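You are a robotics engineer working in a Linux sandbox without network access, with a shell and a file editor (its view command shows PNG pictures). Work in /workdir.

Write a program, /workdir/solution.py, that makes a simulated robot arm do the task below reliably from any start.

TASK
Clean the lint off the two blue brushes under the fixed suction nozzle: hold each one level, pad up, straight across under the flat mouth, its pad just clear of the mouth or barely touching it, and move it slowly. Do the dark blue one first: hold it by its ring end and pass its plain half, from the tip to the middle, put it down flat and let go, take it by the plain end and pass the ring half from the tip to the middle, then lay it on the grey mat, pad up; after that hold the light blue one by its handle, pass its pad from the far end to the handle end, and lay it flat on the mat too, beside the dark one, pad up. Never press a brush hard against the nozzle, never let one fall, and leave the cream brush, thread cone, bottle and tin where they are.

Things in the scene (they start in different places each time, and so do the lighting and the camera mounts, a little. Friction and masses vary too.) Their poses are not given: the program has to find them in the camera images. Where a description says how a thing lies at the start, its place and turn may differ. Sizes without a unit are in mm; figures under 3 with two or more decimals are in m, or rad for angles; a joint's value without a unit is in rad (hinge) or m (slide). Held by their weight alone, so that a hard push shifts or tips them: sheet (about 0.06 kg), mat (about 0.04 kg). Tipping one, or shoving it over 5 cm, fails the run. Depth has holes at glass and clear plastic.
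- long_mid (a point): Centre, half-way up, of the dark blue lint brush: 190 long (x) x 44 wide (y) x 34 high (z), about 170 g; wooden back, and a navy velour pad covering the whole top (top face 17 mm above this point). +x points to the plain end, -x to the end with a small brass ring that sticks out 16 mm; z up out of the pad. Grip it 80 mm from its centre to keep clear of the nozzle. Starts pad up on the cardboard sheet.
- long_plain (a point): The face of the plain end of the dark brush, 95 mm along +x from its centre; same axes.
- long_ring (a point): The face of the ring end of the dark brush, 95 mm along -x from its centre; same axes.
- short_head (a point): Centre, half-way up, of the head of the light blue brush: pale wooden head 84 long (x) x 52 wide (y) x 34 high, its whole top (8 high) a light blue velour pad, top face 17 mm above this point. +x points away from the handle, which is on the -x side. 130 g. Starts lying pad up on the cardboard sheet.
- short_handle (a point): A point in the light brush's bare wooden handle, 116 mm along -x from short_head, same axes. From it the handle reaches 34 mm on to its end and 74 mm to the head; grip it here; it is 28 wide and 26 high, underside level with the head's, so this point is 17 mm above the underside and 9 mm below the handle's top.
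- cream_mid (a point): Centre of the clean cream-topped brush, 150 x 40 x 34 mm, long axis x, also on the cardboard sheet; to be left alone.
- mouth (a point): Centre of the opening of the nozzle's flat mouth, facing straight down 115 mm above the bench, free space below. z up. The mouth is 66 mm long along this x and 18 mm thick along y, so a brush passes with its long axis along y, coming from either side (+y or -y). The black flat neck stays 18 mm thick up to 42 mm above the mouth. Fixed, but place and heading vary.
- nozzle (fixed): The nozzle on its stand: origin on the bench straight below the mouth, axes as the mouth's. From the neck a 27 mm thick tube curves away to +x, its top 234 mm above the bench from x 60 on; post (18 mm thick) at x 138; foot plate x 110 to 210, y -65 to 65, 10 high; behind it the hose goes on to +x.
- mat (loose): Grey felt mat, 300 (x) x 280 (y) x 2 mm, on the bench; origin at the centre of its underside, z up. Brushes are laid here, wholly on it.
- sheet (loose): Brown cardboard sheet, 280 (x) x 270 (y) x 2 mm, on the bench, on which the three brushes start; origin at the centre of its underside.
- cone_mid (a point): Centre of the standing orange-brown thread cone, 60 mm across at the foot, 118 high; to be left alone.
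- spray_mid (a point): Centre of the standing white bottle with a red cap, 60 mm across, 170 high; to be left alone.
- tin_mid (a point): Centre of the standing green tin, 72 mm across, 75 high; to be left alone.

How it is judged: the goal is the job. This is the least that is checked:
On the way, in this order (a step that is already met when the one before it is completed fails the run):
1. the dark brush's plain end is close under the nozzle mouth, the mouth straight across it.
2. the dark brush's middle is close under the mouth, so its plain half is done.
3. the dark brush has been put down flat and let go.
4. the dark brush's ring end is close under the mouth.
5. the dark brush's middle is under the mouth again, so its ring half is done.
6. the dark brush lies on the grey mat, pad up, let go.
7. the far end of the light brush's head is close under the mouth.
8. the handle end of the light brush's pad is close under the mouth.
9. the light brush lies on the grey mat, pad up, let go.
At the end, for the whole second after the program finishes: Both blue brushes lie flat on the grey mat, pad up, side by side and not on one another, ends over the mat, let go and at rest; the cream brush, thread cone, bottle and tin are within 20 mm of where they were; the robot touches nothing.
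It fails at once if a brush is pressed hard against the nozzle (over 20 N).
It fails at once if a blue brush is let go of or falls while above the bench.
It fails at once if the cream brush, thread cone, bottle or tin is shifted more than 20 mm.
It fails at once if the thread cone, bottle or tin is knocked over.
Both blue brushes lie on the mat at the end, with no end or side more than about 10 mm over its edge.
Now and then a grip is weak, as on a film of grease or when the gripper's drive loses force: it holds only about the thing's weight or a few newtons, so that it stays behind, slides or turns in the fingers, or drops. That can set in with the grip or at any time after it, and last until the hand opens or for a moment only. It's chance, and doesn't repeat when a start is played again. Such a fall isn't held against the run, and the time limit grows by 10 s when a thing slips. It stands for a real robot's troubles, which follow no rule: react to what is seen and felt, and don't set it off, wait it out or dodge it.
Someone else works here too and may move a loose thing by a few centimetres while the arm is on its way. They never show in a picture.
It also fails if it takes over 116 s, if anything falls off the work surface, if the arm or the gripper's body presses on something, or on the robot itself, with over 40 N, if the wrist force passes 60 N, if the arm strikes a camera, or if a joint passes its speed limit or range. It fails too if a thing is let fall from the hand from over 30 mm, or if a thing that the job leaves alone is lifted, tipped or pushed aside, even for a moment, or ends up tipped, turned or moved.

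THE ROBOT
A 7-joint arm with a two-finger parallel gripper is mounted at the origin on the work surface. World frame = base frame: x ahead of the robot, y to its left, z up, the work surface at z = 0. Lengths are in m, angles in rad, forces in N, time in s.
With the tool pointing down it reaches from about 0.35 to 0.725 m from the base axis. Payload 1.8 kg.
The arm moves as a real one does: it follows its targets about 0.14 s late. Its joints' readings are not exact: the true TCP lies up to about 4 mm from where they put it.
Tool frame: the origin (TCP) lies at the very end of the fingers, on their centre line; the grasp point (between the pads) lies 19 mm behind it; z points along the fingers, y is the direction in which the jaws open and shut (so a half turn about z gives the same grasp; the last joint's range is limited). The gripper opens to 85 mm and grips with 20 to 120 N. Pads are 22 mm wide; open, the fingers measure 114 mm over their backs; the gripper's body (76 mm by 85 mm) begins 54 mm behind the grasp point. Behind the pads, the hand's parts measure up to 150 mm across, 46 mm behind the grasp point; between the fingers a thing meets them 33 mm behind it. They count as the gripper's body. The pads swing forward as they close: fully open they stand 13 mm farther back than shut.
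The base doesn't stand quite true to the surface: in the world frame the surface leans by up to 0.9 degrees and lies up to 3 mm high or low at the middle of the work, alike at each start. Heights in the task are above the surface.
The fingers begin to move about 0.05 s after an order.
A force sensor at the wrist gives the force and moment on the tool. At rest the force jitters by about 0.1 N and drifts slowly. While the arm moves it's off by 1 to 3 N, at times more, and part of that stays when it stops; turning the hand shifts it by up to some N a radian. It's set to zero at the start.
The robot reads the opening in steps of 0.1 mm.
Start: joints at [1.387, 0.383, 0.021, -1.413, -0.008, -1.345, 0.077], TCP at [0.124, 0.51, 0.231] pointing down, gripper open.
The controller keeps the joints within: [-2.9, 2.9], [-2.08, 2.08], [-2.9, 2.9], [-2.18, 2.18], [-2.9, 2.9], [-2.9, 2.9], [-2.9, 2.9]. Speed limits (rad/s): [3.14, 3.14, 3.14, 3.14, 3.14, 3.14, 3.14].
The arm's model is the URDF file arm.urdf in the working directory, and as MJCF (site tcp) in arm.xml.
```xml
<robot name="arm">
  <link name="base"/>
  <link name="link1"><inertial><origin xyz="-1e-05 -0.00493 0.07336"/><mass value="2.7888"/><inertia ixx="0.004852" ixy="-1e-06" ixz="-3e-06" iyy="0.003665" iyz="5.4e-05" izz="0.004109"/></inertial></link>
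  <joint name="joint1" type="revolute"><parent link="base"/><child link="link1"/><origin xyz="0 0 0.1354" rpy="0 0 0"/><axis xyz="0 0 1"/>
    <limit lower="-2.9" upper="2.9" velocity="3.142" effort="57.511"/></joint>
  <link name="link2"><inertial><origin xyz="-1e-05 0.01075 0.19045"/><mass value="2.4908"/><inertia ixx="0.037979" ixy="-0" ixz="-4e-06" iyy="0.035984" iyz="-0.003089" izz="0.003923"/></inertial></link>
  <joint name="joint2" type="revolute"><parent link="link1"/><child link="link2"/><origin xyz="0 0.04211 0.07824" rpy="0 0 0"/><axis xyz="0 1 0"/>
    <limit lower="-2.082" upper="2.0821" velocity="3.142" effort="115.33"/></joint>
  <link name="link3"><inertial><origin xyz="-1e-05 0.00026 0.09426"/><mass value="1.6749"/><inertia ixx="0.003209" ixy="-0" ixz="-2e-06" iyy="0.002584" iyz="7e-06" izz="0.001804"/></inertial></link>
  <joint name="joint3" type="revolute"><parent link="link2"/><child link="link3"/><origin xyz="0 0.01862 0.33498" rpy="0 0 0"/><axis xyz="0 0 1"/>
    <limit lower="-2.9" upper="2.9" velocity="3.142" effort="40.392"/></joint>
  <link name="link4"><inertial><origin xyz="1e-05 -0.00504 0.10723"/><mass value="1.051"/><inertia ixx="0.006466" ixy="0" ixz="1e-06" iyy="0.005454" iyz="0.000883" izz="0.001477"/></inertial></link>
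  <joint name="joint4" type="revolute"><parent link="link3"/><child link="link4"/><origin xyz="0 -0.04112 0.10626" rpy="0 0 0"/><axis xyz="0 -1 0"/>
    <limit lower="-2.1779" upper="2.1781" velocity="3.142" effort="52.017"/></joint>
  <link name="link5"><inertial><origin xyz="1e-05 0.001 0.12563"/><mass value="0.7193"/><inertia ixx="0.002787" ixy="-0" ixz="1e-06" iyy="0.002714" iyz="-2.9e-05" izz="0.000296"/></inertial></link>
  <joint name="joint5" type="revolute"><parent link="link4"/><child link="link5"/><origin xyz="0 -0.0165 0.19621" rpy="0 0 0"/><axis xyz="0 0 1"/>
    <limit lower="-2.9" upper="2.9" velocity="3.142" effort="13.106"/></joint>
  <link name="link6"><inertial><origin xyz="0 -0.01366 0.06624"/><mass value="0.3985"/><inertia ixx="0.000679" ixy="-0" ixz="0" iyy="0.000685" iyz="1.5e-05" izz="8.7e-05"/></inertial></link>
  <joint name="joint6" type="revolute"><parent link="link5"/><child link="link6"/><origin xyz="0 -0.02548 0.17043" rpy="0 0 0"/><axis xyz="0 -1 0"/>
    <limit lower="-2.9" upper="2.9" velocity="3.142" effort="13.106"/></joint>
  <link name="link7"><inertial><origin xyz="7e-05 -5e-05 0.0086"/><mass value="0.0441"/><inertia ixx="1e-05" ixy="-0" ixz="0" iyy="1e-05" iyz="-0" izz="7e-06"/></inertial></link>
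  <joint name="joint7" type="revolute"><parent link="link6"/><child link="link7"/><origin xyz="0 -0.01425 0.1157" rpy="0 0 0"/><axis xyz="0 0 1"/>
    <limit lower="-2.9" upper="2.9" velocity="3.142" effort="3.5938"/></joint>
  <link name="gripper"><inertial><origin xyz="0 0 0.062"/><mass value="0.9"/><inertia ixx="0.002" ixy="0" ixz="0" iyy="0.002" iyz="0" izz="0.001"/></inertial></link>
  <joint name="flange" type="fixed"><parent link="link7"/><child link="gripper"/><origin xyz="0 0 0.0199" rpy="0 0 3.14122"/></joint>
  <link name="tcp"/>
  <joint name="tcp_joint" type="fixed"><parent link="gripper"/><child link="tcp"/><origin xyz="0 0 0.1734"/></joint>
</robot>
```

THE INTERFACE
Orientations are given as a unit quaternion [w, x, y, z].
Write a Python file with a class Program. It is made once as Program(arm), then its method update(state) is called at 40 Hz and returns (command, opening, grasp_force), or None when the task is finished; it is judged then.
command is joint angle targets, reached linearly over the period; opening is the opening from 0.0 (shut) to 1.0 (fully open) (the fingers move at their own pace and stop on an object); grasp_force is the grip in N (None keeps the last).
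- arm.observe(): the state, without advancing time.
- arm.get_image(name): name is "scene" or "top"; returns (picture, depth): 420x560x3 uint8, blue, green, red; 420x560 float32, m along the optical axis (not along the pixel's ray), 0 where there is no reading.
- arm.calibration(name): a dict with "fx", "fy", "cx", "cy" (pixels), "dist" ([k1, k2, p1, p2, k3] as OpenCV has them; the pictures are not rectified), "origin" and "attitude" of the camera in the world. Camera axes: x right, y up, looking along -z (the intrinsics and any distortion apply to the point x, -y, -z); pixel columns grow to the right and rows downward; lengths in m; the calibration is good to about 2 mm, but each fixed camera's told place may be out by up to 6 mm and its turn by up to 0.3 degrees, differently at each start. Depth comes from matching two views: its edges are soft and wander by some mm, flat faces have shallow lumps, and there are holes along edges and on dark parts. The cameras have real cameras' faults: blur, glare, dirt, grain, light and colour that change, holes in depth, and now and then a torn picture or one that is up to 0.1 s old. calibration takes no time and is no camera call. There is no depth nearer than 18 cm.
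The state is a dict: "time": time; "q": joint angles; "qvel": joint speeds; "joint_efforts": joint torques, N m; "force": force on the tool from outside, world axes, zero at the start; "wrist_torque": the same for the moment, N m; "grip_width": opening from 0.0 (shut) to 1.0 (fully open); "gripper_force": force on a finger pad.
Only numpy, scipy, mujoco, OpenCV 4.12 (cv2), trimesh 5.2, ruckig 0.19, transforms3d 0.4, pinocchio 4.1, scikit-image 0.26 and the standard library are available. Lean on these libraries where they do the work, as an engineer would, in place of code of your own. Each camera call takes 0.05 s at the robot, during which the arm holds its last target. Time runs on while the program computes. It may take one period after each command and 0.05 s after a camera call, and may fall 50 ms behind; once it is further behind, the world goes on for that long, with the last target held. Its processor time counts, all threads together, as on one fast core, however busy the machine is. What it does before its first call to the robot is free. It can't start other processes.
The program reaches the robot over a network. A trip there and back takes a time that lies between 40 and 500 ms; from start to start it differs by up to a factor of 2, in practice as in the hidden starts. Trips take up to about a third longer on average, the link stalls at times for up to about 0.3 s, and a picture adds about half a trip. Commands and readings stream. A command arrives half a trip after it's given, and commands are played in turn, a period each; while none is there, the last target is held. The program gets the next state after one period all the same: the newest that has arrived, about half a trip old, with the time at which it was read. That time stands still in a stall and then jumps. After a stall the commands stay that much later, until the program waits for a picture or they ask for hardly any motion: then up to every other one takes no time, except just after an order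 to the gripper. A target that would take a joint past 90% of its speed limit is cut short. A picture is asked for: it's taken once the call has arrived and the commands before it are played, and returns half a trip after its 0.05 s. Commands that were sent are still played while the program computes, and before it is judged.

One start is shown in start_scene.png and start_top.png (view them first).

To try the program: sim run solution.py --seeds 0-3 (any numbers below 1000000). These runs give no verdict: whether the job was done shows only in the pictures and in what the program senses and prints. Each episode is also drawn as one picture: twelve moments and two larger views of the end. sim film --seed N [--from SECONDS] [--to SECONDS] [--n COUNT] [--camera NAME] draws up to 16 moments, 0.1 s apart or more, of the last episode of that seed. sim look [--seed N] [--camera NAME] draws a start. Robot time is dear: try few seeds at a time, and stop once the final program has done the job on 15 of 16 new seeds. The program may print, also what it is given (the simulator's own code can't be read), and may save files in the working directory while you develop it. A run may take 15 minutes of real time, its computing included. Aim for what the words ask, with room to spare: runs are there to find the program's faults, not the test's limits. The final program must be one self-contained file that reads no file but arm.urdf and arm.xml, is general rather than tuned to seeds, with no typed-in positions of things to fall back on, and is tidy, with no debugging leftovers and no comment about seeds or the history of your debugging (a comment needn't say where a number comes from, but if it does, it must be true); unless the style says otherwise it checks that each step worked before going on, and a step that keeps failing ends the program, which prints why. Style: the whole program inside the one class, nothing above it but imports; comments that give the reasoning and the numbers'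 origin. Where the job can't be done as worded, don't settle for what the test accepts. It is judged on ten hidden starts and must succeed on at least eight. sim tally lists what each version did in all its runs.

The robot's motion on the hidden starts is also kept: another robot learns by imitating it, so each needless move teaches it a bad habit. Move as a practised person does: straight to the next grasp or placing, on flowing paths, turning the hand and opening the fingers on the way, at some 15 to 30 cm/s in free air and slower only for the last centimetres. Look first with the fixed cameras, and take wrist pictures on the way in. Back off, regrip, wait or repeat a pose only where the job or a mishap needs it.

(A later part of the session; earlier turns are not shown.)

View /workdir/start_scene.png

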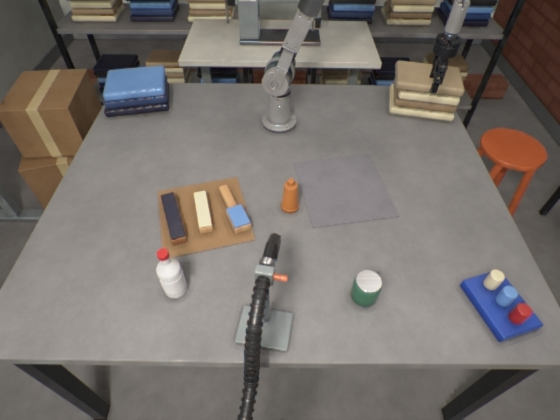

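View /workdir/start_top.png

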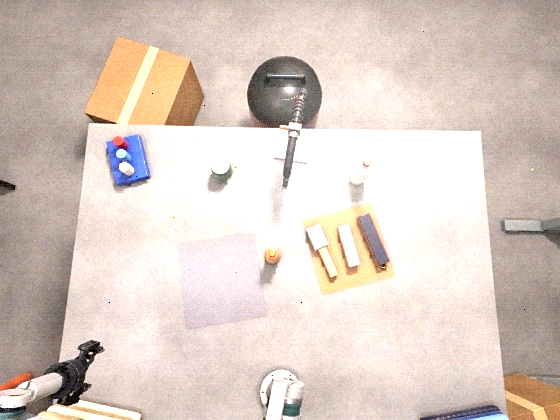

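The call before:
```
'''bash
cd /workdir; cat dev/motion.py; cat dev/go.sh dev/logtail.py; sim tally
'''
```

```text
    # ------------------------------------------------------------------ the arm

    def hand_at(self, q):
        """The hand's frame for joint angles: at the TCP, z up out of the wrist, y the jaws."""
        self.data.qpos[:] = q
        mujoco.mj_kinematics(self.model, self.data)
        tool = np.eye(4)
        tool[:3, :3] = self.data.site_xmat[0].reshape(3, 3) * [1, -1, -1]
        tool[:3, 3] = self.data.site_xpos[0]
        return np.linalg.solve(self.bench, tool)

    def pose_of(self, frame):
        """A hand frame as a pose, with the yaw's winding that the last joint can reach."""
        pose = np.r_[frame[:3, 3], self.heading(frame), np.arctan2(-frame[2, 0], frame[2, 2])]
        twist = self.twist(pose)
        pose[3] += twist - self.wrap(twist)
        return pose

    @staticmethod
    def twist(poses):
        """The last joint's angle; the wrist lies 36.6 mm aside of the arm's plane (URDF)."""
        x, y, yaw = poses[..., 0], poses[..., 1], poses[..., 3]
        return np.arctan2(y, x) + 0.0366 / np.hypot(x, y) - yaw

    def solve(self, pose):
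        """Steps the joint targets to a hand pose. Joint 3 stays put, keeping the elbow up."""
        goal = self.frame(*pose)
        free = [0, 1, 3, 4, 5, 6]
        jacobian = np.zeros((6, 7))
        q = self.q.copy()
        for _ in range(3):
            hand = self.hand_at(q)
            mujoco.mj_comPos(self.model, self.data)
            mujoco.mj_jacSite(self.model, self.data, jacobian[:3], jacobian[3:], 0)
            error = np.array([goal[:3, 3] - hand[:3, 3], Rotation.from_matrix(
                goal[:3, :3] @ hand[:3, :3].T).as_rotvec()]) @ self.bench[:3, :3].T
            j = jacobian[:, free]
            q[free] += np.linalg.solve(j.T @ j + 1e-5 * np.eye(6), j.T @ error.ravel())
        limit = self.model.jnt_range[:, 1] - 0.02
        self.q = np.clip(np.clip(q, self.q - 0.065, self.q + 0.065), -limit, limit)
        self.pose = np.array(pose)

    # ------------------------------------------------------------------ planning

    def spheres(self, gap, name=None, grip=None):
        """Spheres (x, y, z, radius) covering the hand, and a brush held at `grip`."""
        rows = [(0, 0, z, radius) for z, radius in (
            (0.110, 0.043), (0.140, 0.043), (0.175, 0.043), (0.22, 0.045), (0.27, 0.05))]
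        for side in (-1, 1):  # pad, knuckle, and the links that span 150 mm when open
            rows += [(0, side * (gap / 2 + out), z, radius) for out, z, radius in (
                (0.005, 0.013, 0.011), (0.005, 0.030, 0.011), (0.010, 0.048, 0.014))]
            rows += [(0, side * (0.040 + 0.2 * gap), 0.068, 0.019), (0, side * 0.042, 0.092, 0.020)]
        if name:
            for back, front, width, height in self.SHAPES[name]:
                radius = height / 2 + 0.002
                xs = np.linspace(back + 0.012, front - 0.012, round((front - back) / 0.027))
                ys = {-(width - height) / 2, (width - height) / 2} if width > 0.03 else {0}
                rows += [(*self.apply(grip, [x, y, height / 2]), radius) for x in xs for y in ys]
        if name == "dark":
            rows.append((*self.apply(grip, [-0.101, 0, 0.017]), 0.011))  # the ring
        return np.array(rows, np.float32)

    def obstacles(self, without=None):
        blocks = self.fixed.copy()
        for name, pose in self.lying.items():
            if name != without:
                blocks += [self.block(pose, a, b, -width / 2, width / 2, 0, pose[2, 3] + height)
                           for a, b, width, height in self.SHAPES[name]]
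        return blocks

    def room(self, poses, spheres, blocks, bench=False):
        """Per pose and sphere, the distance to the nearest obstacle."""
        x, y, z, yaw, pitch = np.moveaxis(np.asarray(poses, np.float32)[..., None], -2, 0)
        sx, sy, sz, radius = spheres.T
        ahead = np.cos(pitch) * sx + np.sin(pitch) * sz
        centres = np.stack([x + np.cos(yaw) * ahead - np.sin(yaw) * sy,
                            y + np.sin(yaw) * ahead + np.cos(yaw) * sy,
                            z + np.cos(pitch) * sz - np.sin(pitch) * sx], -1)
        room = self.distance(centres, blocks).min(-1)
        return (np.minimum(room, centres[..., 2]) if bench else room) - radius

    def overreach(self, poses):
        """How far poses lie outside the arm's range (m; 0 inside).

        From the URDF: the shoulder is 214 mm up and the wrist 309 mm behind the TCP; with the
        elbow a little short of folded or straight they are 0.40 to 0.785 m apart.
        """
        x, y, z, yaw, pitch = np.moveaxis(poses, -1, 0)
        lean = 0.309 * np.sin(pitch)
        span = np.sqrt((x + lean * np.cos(yaw)) ** 2 + (y + lean * np.sin(yaw)) ** 2
                       + (z + 0.309 * np.cos(pitch) - 0.214) ** 2)
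        return (np.maximum(0.40 - span, 0) + np.maximum(span - 0.785, 0)
                + 0.1 * np.maximum(np.abs(self.twist(poses)) - 2.78, 0))

    def hazard(self, poses, spheres, blocks):
        """The price of stopping at each pose, as metres of detour worth making to avoid it."""
        poses = np.asarray(poses)
        room = self.room(poses, spheres, blocks).min(-1)
        return (np.maximum(0.018 - room, 0) / 0.008) ** 2 + 500 * self.overreach(poses)

    def way(self, a, b):
        step = np.asarray(b) - a
        step[..., 3:] *= self.TURN_LEVER
        return np.linalg.norm(step, axis=-1)

    def spread(self, corners, count):
        """Evenly spaced poses along straight lines through the corners."""
        corners = np.array(corners)
        along = np.r_[0, np.cumsum(self.way(corners[:-1], corners[1:]) + 1e-9)]
        samples = np.linspace(0, along[-1], count)
        return np.array([np.interp(samples, along, column) for column in corners.T]).T

    def arcs(self, start, goal, leave, up):
        """Rough ways to go at one height: backing out first or not, more or less near the base."""
        for further, back, turned in itertools.product(
                (0, 3, 6, 9) if leave[:2].any() else (0,), (0.0, 0.09, 0.18),
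                ((0.2, 0.5, 0.8), (1, 1, 1), (0, 0, 0))):
            out = start + further * leave * [1, 1, 0, 0, 0]
            arch = out + np.outer([0.0 if further else 0.1, 0.5, 0.9], goal - out)
            arch[:, 2] = max(start[2], goal[2]) + up * np.array([0.9, 1, 0.9])
            radius = np.linalg.norm(arch[:, :2], axis=1, keepdims=True)
            arch[:, :2] *= np.maximum(1 - back * np.c_[[0.2, 1, 0.4]] / radius, 0.33 / radius)
            arch[:, 3] = start[3] + np.multiply(turned, goal[3] - start[3])
            yield [start, out, *arch, goal]

    def way_out(self, spheres):
        """How a move sets off: up from the bench, or down and back from under the mouth."""
        if self.pose[2] < 0.045:
            return np.array([0, 0, 0.055 - self.pose[2], 0, 0])
        if self.held and self.room([self.pose], spheres, self.fixed[:1]).min() < 0.012:
            across = self.nozzle[:2, 1]
            side = np.sign((self.pose[:2] - self.nozzle[:2, 3]) @ across)
            return np.r_[0.025 * side * across, -0.016, 0, 0]
        return np.zeros(5)

    def route(self, goal, gap, descent=0.0):
        """A short, smooth path to `goal` that keeps clear of everything.

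        It is a spline that ends by coming straight down through `descent`. Its free control
        points start on a rough arc, the lowest that works, and are then pulled taut.
        """
        held = self.held
        spheres = self.spheres(gap, held.name, held.grip) if held else self.spheres(gap)
        start, blocks, free = self.pose, self.obstacles(), 8
        leave, arrive = self.way_out(spheres), np.array([0, 0, descent, 0, 0])
        head = np.array([start, start + leave / 2, start + leave])
        tail = np.array([goal + arrive, goal + arrive / 2, goal])
        knots = np.r_[0, 0, 0, 0, np.linspace(0.05, 0.95, free + 2), 1, 1, 1, 1]
        basis = BSpline.design_matrix(np.linspace(0, 1, 50), knots, 3).toarray()
        scale = np.array([1, 1, 1, self.TURN_LEVER, self.TURN_LEVER])
        first, second = (np.diff(np.eye(free + 6), n, axis=0) for n in (1, 2))
        stiffness = 2 * first.T @ first + 6 * second.T @ second
        ends = self.room([start, goal], spheres, blocks, bench=True).min(1)

        def control(x):
            return np.vstack([head, x.reshape(free, 5) / scale, tail])

        def lack(poses, margin, growth):
            """The path's ends may be tight, as under the mouth; from there the room must grow."""
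            gone = np.maximum(self.way(start, poses) - 0.7 * max(leave[2], 0), 0)
            wanted = np.minimum(ends[0] + growth * gone,
                                ends[1] + growth * self.way(goal, poses)).clip(max=margin)
            return np.maximum(wanted[..., None] - self.room(poses, spheres, blocks, bench=True), 0)

        def shortfall(path):
            return max(lack(path, 0.018, 0.2).max(), self.overreach(path).max() - 0.008)

        def rank(x):
            path = basis @ control(x)
            return self.way(path[:-1], path[1:]).sum() + 40 * shortfall(path)

        def cost(x):
            points = control(x)
            poses = basis @ points + np.vstack([np.zeros(5), np.diag(2e-4 / scale)[:4]])[:, None]
            short = lack(poses, self.MARGIN, 0.5)
            here, *nudged = (4 * (short ** 2).sum(-1) + 8000 * short.max(-1) ** 3
                             + 300 * self.overreach(poses) ** 2)
            pull = stiffness @ (points * scale)
            slope = 2 * pull
            slope[:, :4] += basis.T @ (np.array(nudged) - here).T / 2e-4
            return np.sum(points * scale * pull) + here.sum(), slope[3:-3].ravel()

        found = []
        for up in (0.0, 0.07, 0.11, 0.16, 0.24):
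            guess = min(((self.spread(arc, free + 2)[1:-1] * scale).ravel()
                         for arc in self.arcs(head[2], tail[0], leave, up)), key=rank)
            x = optimize.minimize(cost, guess, jac=True, method="L-BFGS-B",
                                  options=dict(maxfun=50, ftol=3e-5)).x
            for points in (guess, x):  # the rough arc is kept in case pulling makes it tighter
                path = BSpline(knots, control(points), 3)(np.linspace(0, 1, 150))
                found.append((shortfall(path) + 0.003 * (points is guess), len(found), path))
            if found[-1][0] < 0.003:
                break
        short, _, path = min(found)
        if short > 0.012:
            p = min(found)[2]; l = lack(p, 0.018, 0.2); i, j = np.unravel_index(l.argmax(), l.shape) #DBG
            print(np.round(start, 2), np.round(goal, 2), ends, np.round([f[0] for f in found], 3), "lack", l.max(), i, spheres[j], np.round(p[i], 2), "over", self.overreach(p).max(), self.overreach(p).argmax(), "noz", self.nozzle[:2, 3], "cone", blocks[7][:2]) #DBG
            raise self.Failure("no clear path for the hand")
        return path

    def grasp_pose(self, name, at, flip):
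        return self.pose_of(self.lying[name] @ self.frame(at, 0, self.GRIP_DEPTH, flip))

    def nominal_grip(self, at, flip):
        """The brush's pose in the hand's frame."""
        return np.linalg.inv(self.frame(at, 0, self.GRIP_DEPTH, flip))

    def holding(self, brush, grip):
        """The hand pose that puts the held brush at the pose `brush`."""
        return self.pose_of(brush @ np.linalg.inv(grip))

    def width_at(self, name, at):
        return next(width for a, b, width, _ in self.SHAPES[name] if a <= at <= b)

    def pass_poses(self, name, at, line):
        """Brush poses for a pass: waiting; up at the mouth, the tip about to enter; finished.

        The line is the side (+1 or -1 along the nozzle's y), the run-up, and a shift along
        the mouth.
        """
        side, run_up, shift = line
        back, front = self.SHAPES[name][0][:2]
        way = -np.sign(at)  # towards the tip, along the brush's x
        tip, last = (front if way > 0 else back), (0.0 if name == "dark" else back)
        under = self.nozzle @ self.frame(
            shift, 0, self.MOUTH_HEIGHT - self.PAD_GAP - self.BRUSH_HEIGHT, -side * way * np.pi / 2)
        return [under @ self.frame(-x, 0, z) for x, z in (
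            (tip + way * run_up, -self.RUN_UP_DROP), (tip + way * min(run_up, 0.014), 0),
            (last - way * self.OVERRUN, 0))]

    def pass_options(self, name, at, grip):
        """For either side of the nozzle, its best line: (cost, line, first and last hand pose).

        Where something stands close, the run-up is cut short or the brush keeps 5 mm off
        centre, at which the mouth still spans the wider pad.
        """
        spheres = self.spheres(self.width_at(name, at), name, grip)
        blocks = self.obstacles(without=name)[2:]  # the pass is meant to come close to the neck
        options = []
        for side in (-1, 1):
            lines = []
            for line in itertools.product([side], self.RUN_UPS, (0.0, -0.005, 0.005)):
                first, _, last = (self.holding(p, grip) for p in self.pass_poses(name, at, line))
                cost = self.hazard(np.linspace(first, last, 10), spheres, blocks).max()
                cost += 0.1 * (line[1] != self.RUN_UPS[0]) + 30 * abs(line[2])
                cost += 100 * (abs(first[3] - last[3]) > 1)  # the last joint would unwind
                if side * (self.mat[:2, 3] - self.nozzle[:2, 3]) @ self.nozzle[:2, 1] < 0:
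                    cost += 0.2  # to reach the mat, the brush must back out and go round
                lines.append((cost, line, first, last))
            options.append(min(lines))
        return options

    def mat_margin(self, name, pose):
        """How far inside the mat's edges a brush lies."""
        corners = [(x, y * width / 2, 0) for a, b, width, _ in self.SHAPES[name]
                   for x in (a, b) for y in (-1, 1)]
        local = self.apply(np.linalg.solve(self.mat, pose), corners)
        return np.min(np.divide(self.MAT_SIZE, 2) - np.abs(local[:, :2]))

    def beside(self, dark):
        """Poses for the light brush alongside the dark one, middle to middle."""
        middle = (self.SHAPES["light"][0][1] + self.SHAPES["light"][1][0]) / 2
        return [dark @ self.frame(0, side * self.SPACING, 0, flip) @ self.frame(-middle, 0, 0)
                for side in (-1, 1) for flip in (0, np.pi)]

    def spot_costs(self, name, at, grip, spots):
        """Hand poses that lay the brush on each spot, and what speaks against each."""
        poses = np.array([self.holding(spot, grip) for spot in spots])
        spheres = self.spheres(self.width_at(name, at) + 0.02, name, grip)
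        blocks = self.obstacles(without=name)
        hazard = np.maximum(self.hazard(poses, spheres, blocks),
                            self.hazard(poses + [0, 0, self.HOVER, 0, 0], spheres, blocks))
        return poses, hazard

    def choose_spot(self, name, at, grip, origin, regrip):
        """Where on the mat to lay the brush, coming from `origin`: (cost, hand pose, spot).

        `regrip` is the point by which it is to be taken next, or None if it is to stay.
        """
        def near_edge(name, spot):  # keeping to the middle allows for the mat being moved
            return (max(0.05 - self.mat_margin(name, spot), 0) / 0.04) ** 2

        if name == "light":
            spots = [spot @ self.frame(x, 0, 0) for spot in self.beside(self.lying["dark"])
                     for x in (0, -0.015, 0.015)]
        else:
            across = (-0.06, -0.0425, 0.0425, 0.06) if regrip is None else (-0.07, 0.0, 0.07)
            spots = [self.mat @ self.frame(0, 0, self.LAYER, turn * np.pi / 2) @ self.frame(x, y, 0)
                     for turn in range(4) for x in (0, -0.02, 0.02) for y in across]
        poses, cost = self.spot_costs(name, at, grip, spots)
        cost += self.way(origin, poses)
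        cost += [(1 if regrip is None else 0.2) * near_edge(name, spot) for spot in spots]
        if regrip is not None:  # then come that grasp and the pass from there
            after = []
            for flip in (0, np.pi):
                other = self.nominal_grip(regrip, flip)
                grasps, hazard = self.spot_costs(name, regrip, other, spots)
                after += [hazard + self.way(poses, grasps) + risk + self.way(grasps, first)
                          for risk, _, first, _ in self.pass_options(name, regrip, other)]
            cost += np.min(after, axis=0)
        elif name == "dark":  # the light brush must fit beside it
            others = [other for spot in spots for other in self.beside(spot)]
            hazard = np.min([self.spot_costs("light", self.HANDLE_GRIP, self.nominal_grip(
                self.HANDLE_GRIP, flip), others)[1] for flip in (0, np.pi)], axis=0)
            cost += (hazard + [near_edge("light", o) for o in others]).reshape(-1, 4).min(1)
        best = np.argmin(cost)
        return cost[best], poses[best], spots[best]

    def jaw_room(self, name, at):
        """The best (room, opening) for a grasp, sharing the room inside and outside the jaws."""
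        width = self.width_at(name, at)
        grasps = np.array([self.grasp_pose(name, at, flip) for flip in (0, np.pi)])
        if self.overreach(grasps).min() > 0.009:
            return -1.0, width
        poses = grasps[0] + np.outer([0, 0.5, 1], [0, 0, self.HOVER, 0, 0])
        blocks = self.obstacles(without=name)
        return max((min(play, self.room(poses, self.spheres(width + 2 * play), blocks).min()),
                    width + 2 * play) for play in (0.013, 0.010, 0.007))

    def choose_hold(self, name, at, cleaning, regrip):
        """Which way round to turn the jaws, and on which line to pass, for the least way."""
        options = []
        for flip in (0, np.pi):
            grip, grasp = self.nominal_grip(at, flip), self.grasp_pose(name, at, flip)
            cost = self.way(self.pose, grasp) + 500 * self.overreach(grasp)
            passes = self.pass_options(name, at, grip) if cleaning else [(0, None, grasp, grasp)]
            options += [(cost + hazard + self.way(grasp, first)
                         + self.choose_spot(name, at, grip, last, regrip)[0], flip, line)
                        for hazard, line, first, last in passes]
        return min(options)[1:]

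    # ------------------------------------------------------------------ moving

    def follow(self, path, speed=SPEED, gentle=0.0, gap=None):
        """Runs along a path within the speed limits, and near its end ever more slowly.

        With `gentle` given, it never heads for the end faster than it would arrive in that
        many seconds. The fingers go to `gap` once the hand is under way.
        """
        steps = self.way(path[:-1], path[1:]) + 1e-9
        along = np.r_[0, np.cumsum(steps)]
        direction = np.diff(path[:, :3], axis=0) / steps[:, None]
        bend = np.linalg.norm(np.diff(direction, axis=0), axis=1) / steps[1:]
        v = np.minimum(speed, np.sqrt(self.ACCELERATION / (np.r_[1, bend, 1] + 1e-6)))
        if gentle:
            v = np.minimum(v, 0.015 + (along[-1] - along) / gentle)
        v[0] = v[-1] = 0
        for i in range(1, len(v)):
            v[i] = min(v[i], np.sqrt(v[i - 1] ** 2 + 2 * self.ACCELERATION * steps[i - 1]))
        for i in range(len(v) - 2, -1, -1):
            v[i] = min(v[i], np.sqrt(v[i + 1] ** 2 + 2 * self.ACCELERATION * steps[i]))
        times = np.r_[0, np.cumsum(2 * steps / (v[:-1] + v[1:]))]
        ticks = np.arange(-3 * self.TICK, times[-1] + 4 * self.TICK, self.TICK)
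        poses = np.array([np.interp(ticks, times, column) for column in path.T]).T
        poses = ndimage.uniform_filter1d(poses, 7, axis=0, mode="nearest")  # softens the jerk
        for i, pose in enumerate(poses):
            if gap is not None and ticks[i] > min(0.6, times[-1] / 2):
                self.gap = gap
            self.solve(pose)
            try:
                yield from self.pause(self.TICK)
            except self.Mishap:
                for ahead in np.cumsum([0.8, 0.6, 0.4, 0.2]):  # brake along the path
                    self.solve([np.interp(i + ahead, np.arange(len(poses)), c) for c in poses.T])
                    yield
                raise

    def through(self, *poses):
        """Straight lines from the present pose through others, the corners rounded."""
        path = self.spread([self.pose, *poses], 150)
        half = min(round(0.003 / (self.way(path[0], path[1]) + 1e-9)), 30)
        path = np.pad(path, ((half, half), (0, 0)), mode="edge")
        return ndimage.uniform_filter1d(path, 2 * half + 1, axis=0, mode="nearest")

    def pause(self, seconds):
        for _ in range(round(seconds / self.TICK)):
            yield
            if not self.recovering:
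                self.watch()

    def arrive(self):
        """Waits until the readings show the arm, which follows late, on its target."""
        for _ in range(40):
            if np.linalg.norm(self.hand_at(self.state["q"])[:3, 3] - self.pose[:3]) < 0.001:
                return
            yield from self.pause(self.TICK)

    # ------------------------------------------------------------------ feeling

    def feel(self):
        """Keeps the latest readings of the wrist's force and of the moment about the jaws' axis."""
        state = self.state
        self.trail.append(self.pose)
        if self.readings and state["time"] == self.read_at:
            return
        self.read_at = state["time"]
        axes = self.hand_at(state["q"])[:3, :3]
        # The sensor's errors act like a force 50 mm from it; that part is taken out.
        moment = state["wrist_torque"] @ axes[:, 1] + 0.05 * state["force"] @ axes[:, 0]
        self.readings.append([*state["force"], moment])

    def felt(self, count):
        """The mean (force x, y, z, moment) of the latest readings."""
        return np.mean(list(self.readings)[-count:], axis=0)

    def opening(self):
        return self.state["grip_width"] * self.JAW_SPAN

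    def is_empty(self):
        return self.opening() < self.held.width - 0.008 or self.state["gripper_force"] < 0.3

    def is_weak(self):
        return self.state["gripper_force"] < 0.25 * self.GRIP_FORCE

    def grip_trouble(self):
        """What has gone wrong with the hold, if anything."""
        held = self.held
        if self.is_empty():
            return "has dropped out of the fingers"
        if self.is_weak():
            return "is held too weakly"
        if self.hand_at(self.state["q"])[2, 3] < held.lifted_at:
            held.airborne = 0
            return None
        held.airborne += 1
        if held.airborne == 1:
            held.opening = self.opening()
        # A steady hold varies by one step of the reading; a slip beds the pads in by 0.4 mm.
        if abs(self.opening() - held.opening) > 0.00025:
            return "has shifted in the fingers"
        if abs(held.at) > 0.07 and held.airborne > 8:
            # A level brush's free end pulls with 0.08 to 0.18 N m. The sensor's offset wanders
            # nearly as much as the hand turns, so the moment is compared with its recent past.
            moment = self.felt(8)[3] * np.sign(held.grip[0, 3])
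            if held.moment is None:
                held.moment = max(moment, held.unloaded[3] * np.sign(held.grip[0, 3]) + 0.09)
            if moment > held.moment - 0.055:
                if self.force_limit != self.NOZZLE_BUMP:  # a pad grazing the mouth adds to it
                    held.moment += 0.06 * (moment - held.moment)
                held.slack = 0
            elif held.slack > 12:  # longer than the jolts of a move last
                return "has turned in the fingers"
            else:
                held.slack += 1
        return None

    def watch(self):
        """Checks the newest readings; called after every command."""
        if np.linalg.norm(self.felt(3)[:3]) > self.force_limit:
            raise self.Mishap("the hand has run into something")
        trouble = self.held and self.grip_trouble()
        if trouble:
            raise self.Mishap(f"the {self.held.name} brush {trouble}")

# usage: go.sh seeds [probe]
cd /workdir; sh dev/build.sh; cat solution.py dev/logtail.py > dev/logged.py
[ -n "$2" ] && sed -i 's/PROBE = False/PROBE = True/' dev/logged.py
[ -n "$SLIP" ] && echo "Program.SLIP = $SLIP" >> dev/logged.py
sim run dev/logged.py --seeds $1 | tee /tmp/o.txt
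python - <<'P'
import re,os
for s,f in re.findall(r'seed (\d+):.*?TAG (\d+)',open('/tmp/o.txt').read(),re.S):
    if os.path.exists(f'/workdir/logs/t{f}.pkl'): os.rename(f'/workdir/logs/t{f}.pkl',f'/workdir/logs/s{s}.pkl')
P


import pickle, os
Base = Program
class Program(Base):
    PROBE = False
    SLIP = {}
    lastheld=None; nh=0; t0=None
    def __init__(s, arm):
        super().__init__(arm); s.L=[]; s.I=[]; s.S=[]
        s.tag=int(abs(arm.calibration('top')['origin'][0])*1e7); s.cal={n:arm.calibration(n) for n in('scene','top')}
    def say(s,t):
        s.S.append((len(s.L),t)); super().say(t)
    def picture(s,n):
        v=super().picture(n); s.I.append((len(s.L),n,v.image[:,:].copy() if len(s.I)<2 else cv2.imencode('.jpg',v.image)[1],np.nan_to_num(v.depth*2e4).clip(0,65535).astype('u2'),s.pose.copy(),None if s.held is None else dict(vars(s.held)),{k:x.copy() for k,x in s.lying.items()})); return v
    def dump(s):
        pickle.dump(dict(L=s.L,I=s.I,S=s.S,cal=s.cal,cams={n:c.pose for n,c in s.cameras.items()},nozzle=s.nozzle,mat=s.mat,fixed=s.fixed),open(f'/workdir/logs/t{s.tag}.pkl','wb'))
    def update(s,st):
        if not s.L: print('TAG',s.tag)
        try: c=super().update(st)
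        except Exception:
            s.dump(); raise
        if c is None:
            V=s.look(); B=np.array(s.find_standing(V)); A=np.array(s.fixed[7:])
            cr=s.find_brush(V,'cream',s.lying['cream'])
            print('END moved', [round(1e3*np.linalg.norm(B[:,:2]-a[:2],axis=1).min()) for a in A], 'cream', None if cr is None else np.round([*(cr[:2,3]-s.cream0[:2,3])*1e3,np.degrees(s.wrap(s.heading(cr)-s.heading(s.cream0)))]), 'margins',{n:round(1e3*s.mat_margin(n,s.lying[n])) for n in('dark','light') if n in s.lying})
        if not s.L: s.cream0=s.lying['cream']
        s.L.append((st,s.q.copy(),s.pose.copy(),s.gap,s.held is not None))
        if c is None: s.dump()
        sl=s.SLIP.get(s.tag)
        if sl and c is not None:
            if s.held is not None and s.held is not s.lastheld: s.lastheld=s.held; s.nh+=1; s.wasp=False
            if s.force_limit==s.NOZZLE_BUMP: s.wasp=True
            if s.t0 is None and s.held is not None and s.nh==sl[0] and eval(sl[1]): s.t0=len(s.L); print('EMULATED SLIP',st['time'],s.pose)
            if s.t0 is not None and s.nh==sl[0] and s.held is not None and s.gap==0 and (len(s.L)-s.t0)*.025<sl[2] and st['grip_width']*.085>s.held.width-.004:
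                c=(c[0],(s.held.width-sl[3])/.085,c[2])
        return c
    def probe(s,poses,line):
        if not s.PROBE: return
        s.say('probe'); p=s.pose.copy(); yield from s.pause(.3); f0=s.state['force'][2]
        for i in range(130):
            s.solve(p+[0,0,i*.00006,0,0]); yield
            if s.state['force'][2]<f0-2.5: break
        s.say('probe end'); yield from s.follow(s.through(p))
version 1, dev/capture.py: 4 runs, on seeds 0-3; peak wrist force 0 N, highest fall 0 mm, largest shift of a thing to be left alone 0 mm
version 2, dev/capture.py: 12 runs, on seeds 4-15; peak wrist force 0 N, highest fall 0 mm, largest shift of a thing to be left alone 0 mm
version 3, dev/logged.py: 2 runs, on seeds 0-1; peak wrist force 9 N, highest fall 1 mm, largest shift of a thing to be left alone 0 mm
version 4, dev/logged.py: 4 runs, on seeds 2-5; peak wrist force 18 N, highest fall 63 mm, largest shift of a thing to be left alone 1 mm
version 5, dev/logged.py: 6 runs, on seeds 4-9; peak wrist force 43 N, highest fall 0 mm, largest shift of a thing to be left alone 1 mm
version 6, dev/logged.py: 6 runs, on seeds 10-15; peak wrist force 12 N, highest fall 0 mm, largest shift of a thing to be left alone 0 mm
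version 7, dev/logged.py: 3 runs, on seeds 10-12; peak wrist force 12 N, highest fall 22 mm, largest shift of a thing to be left alone 62 mm
The program as it stands hasn't run.
```

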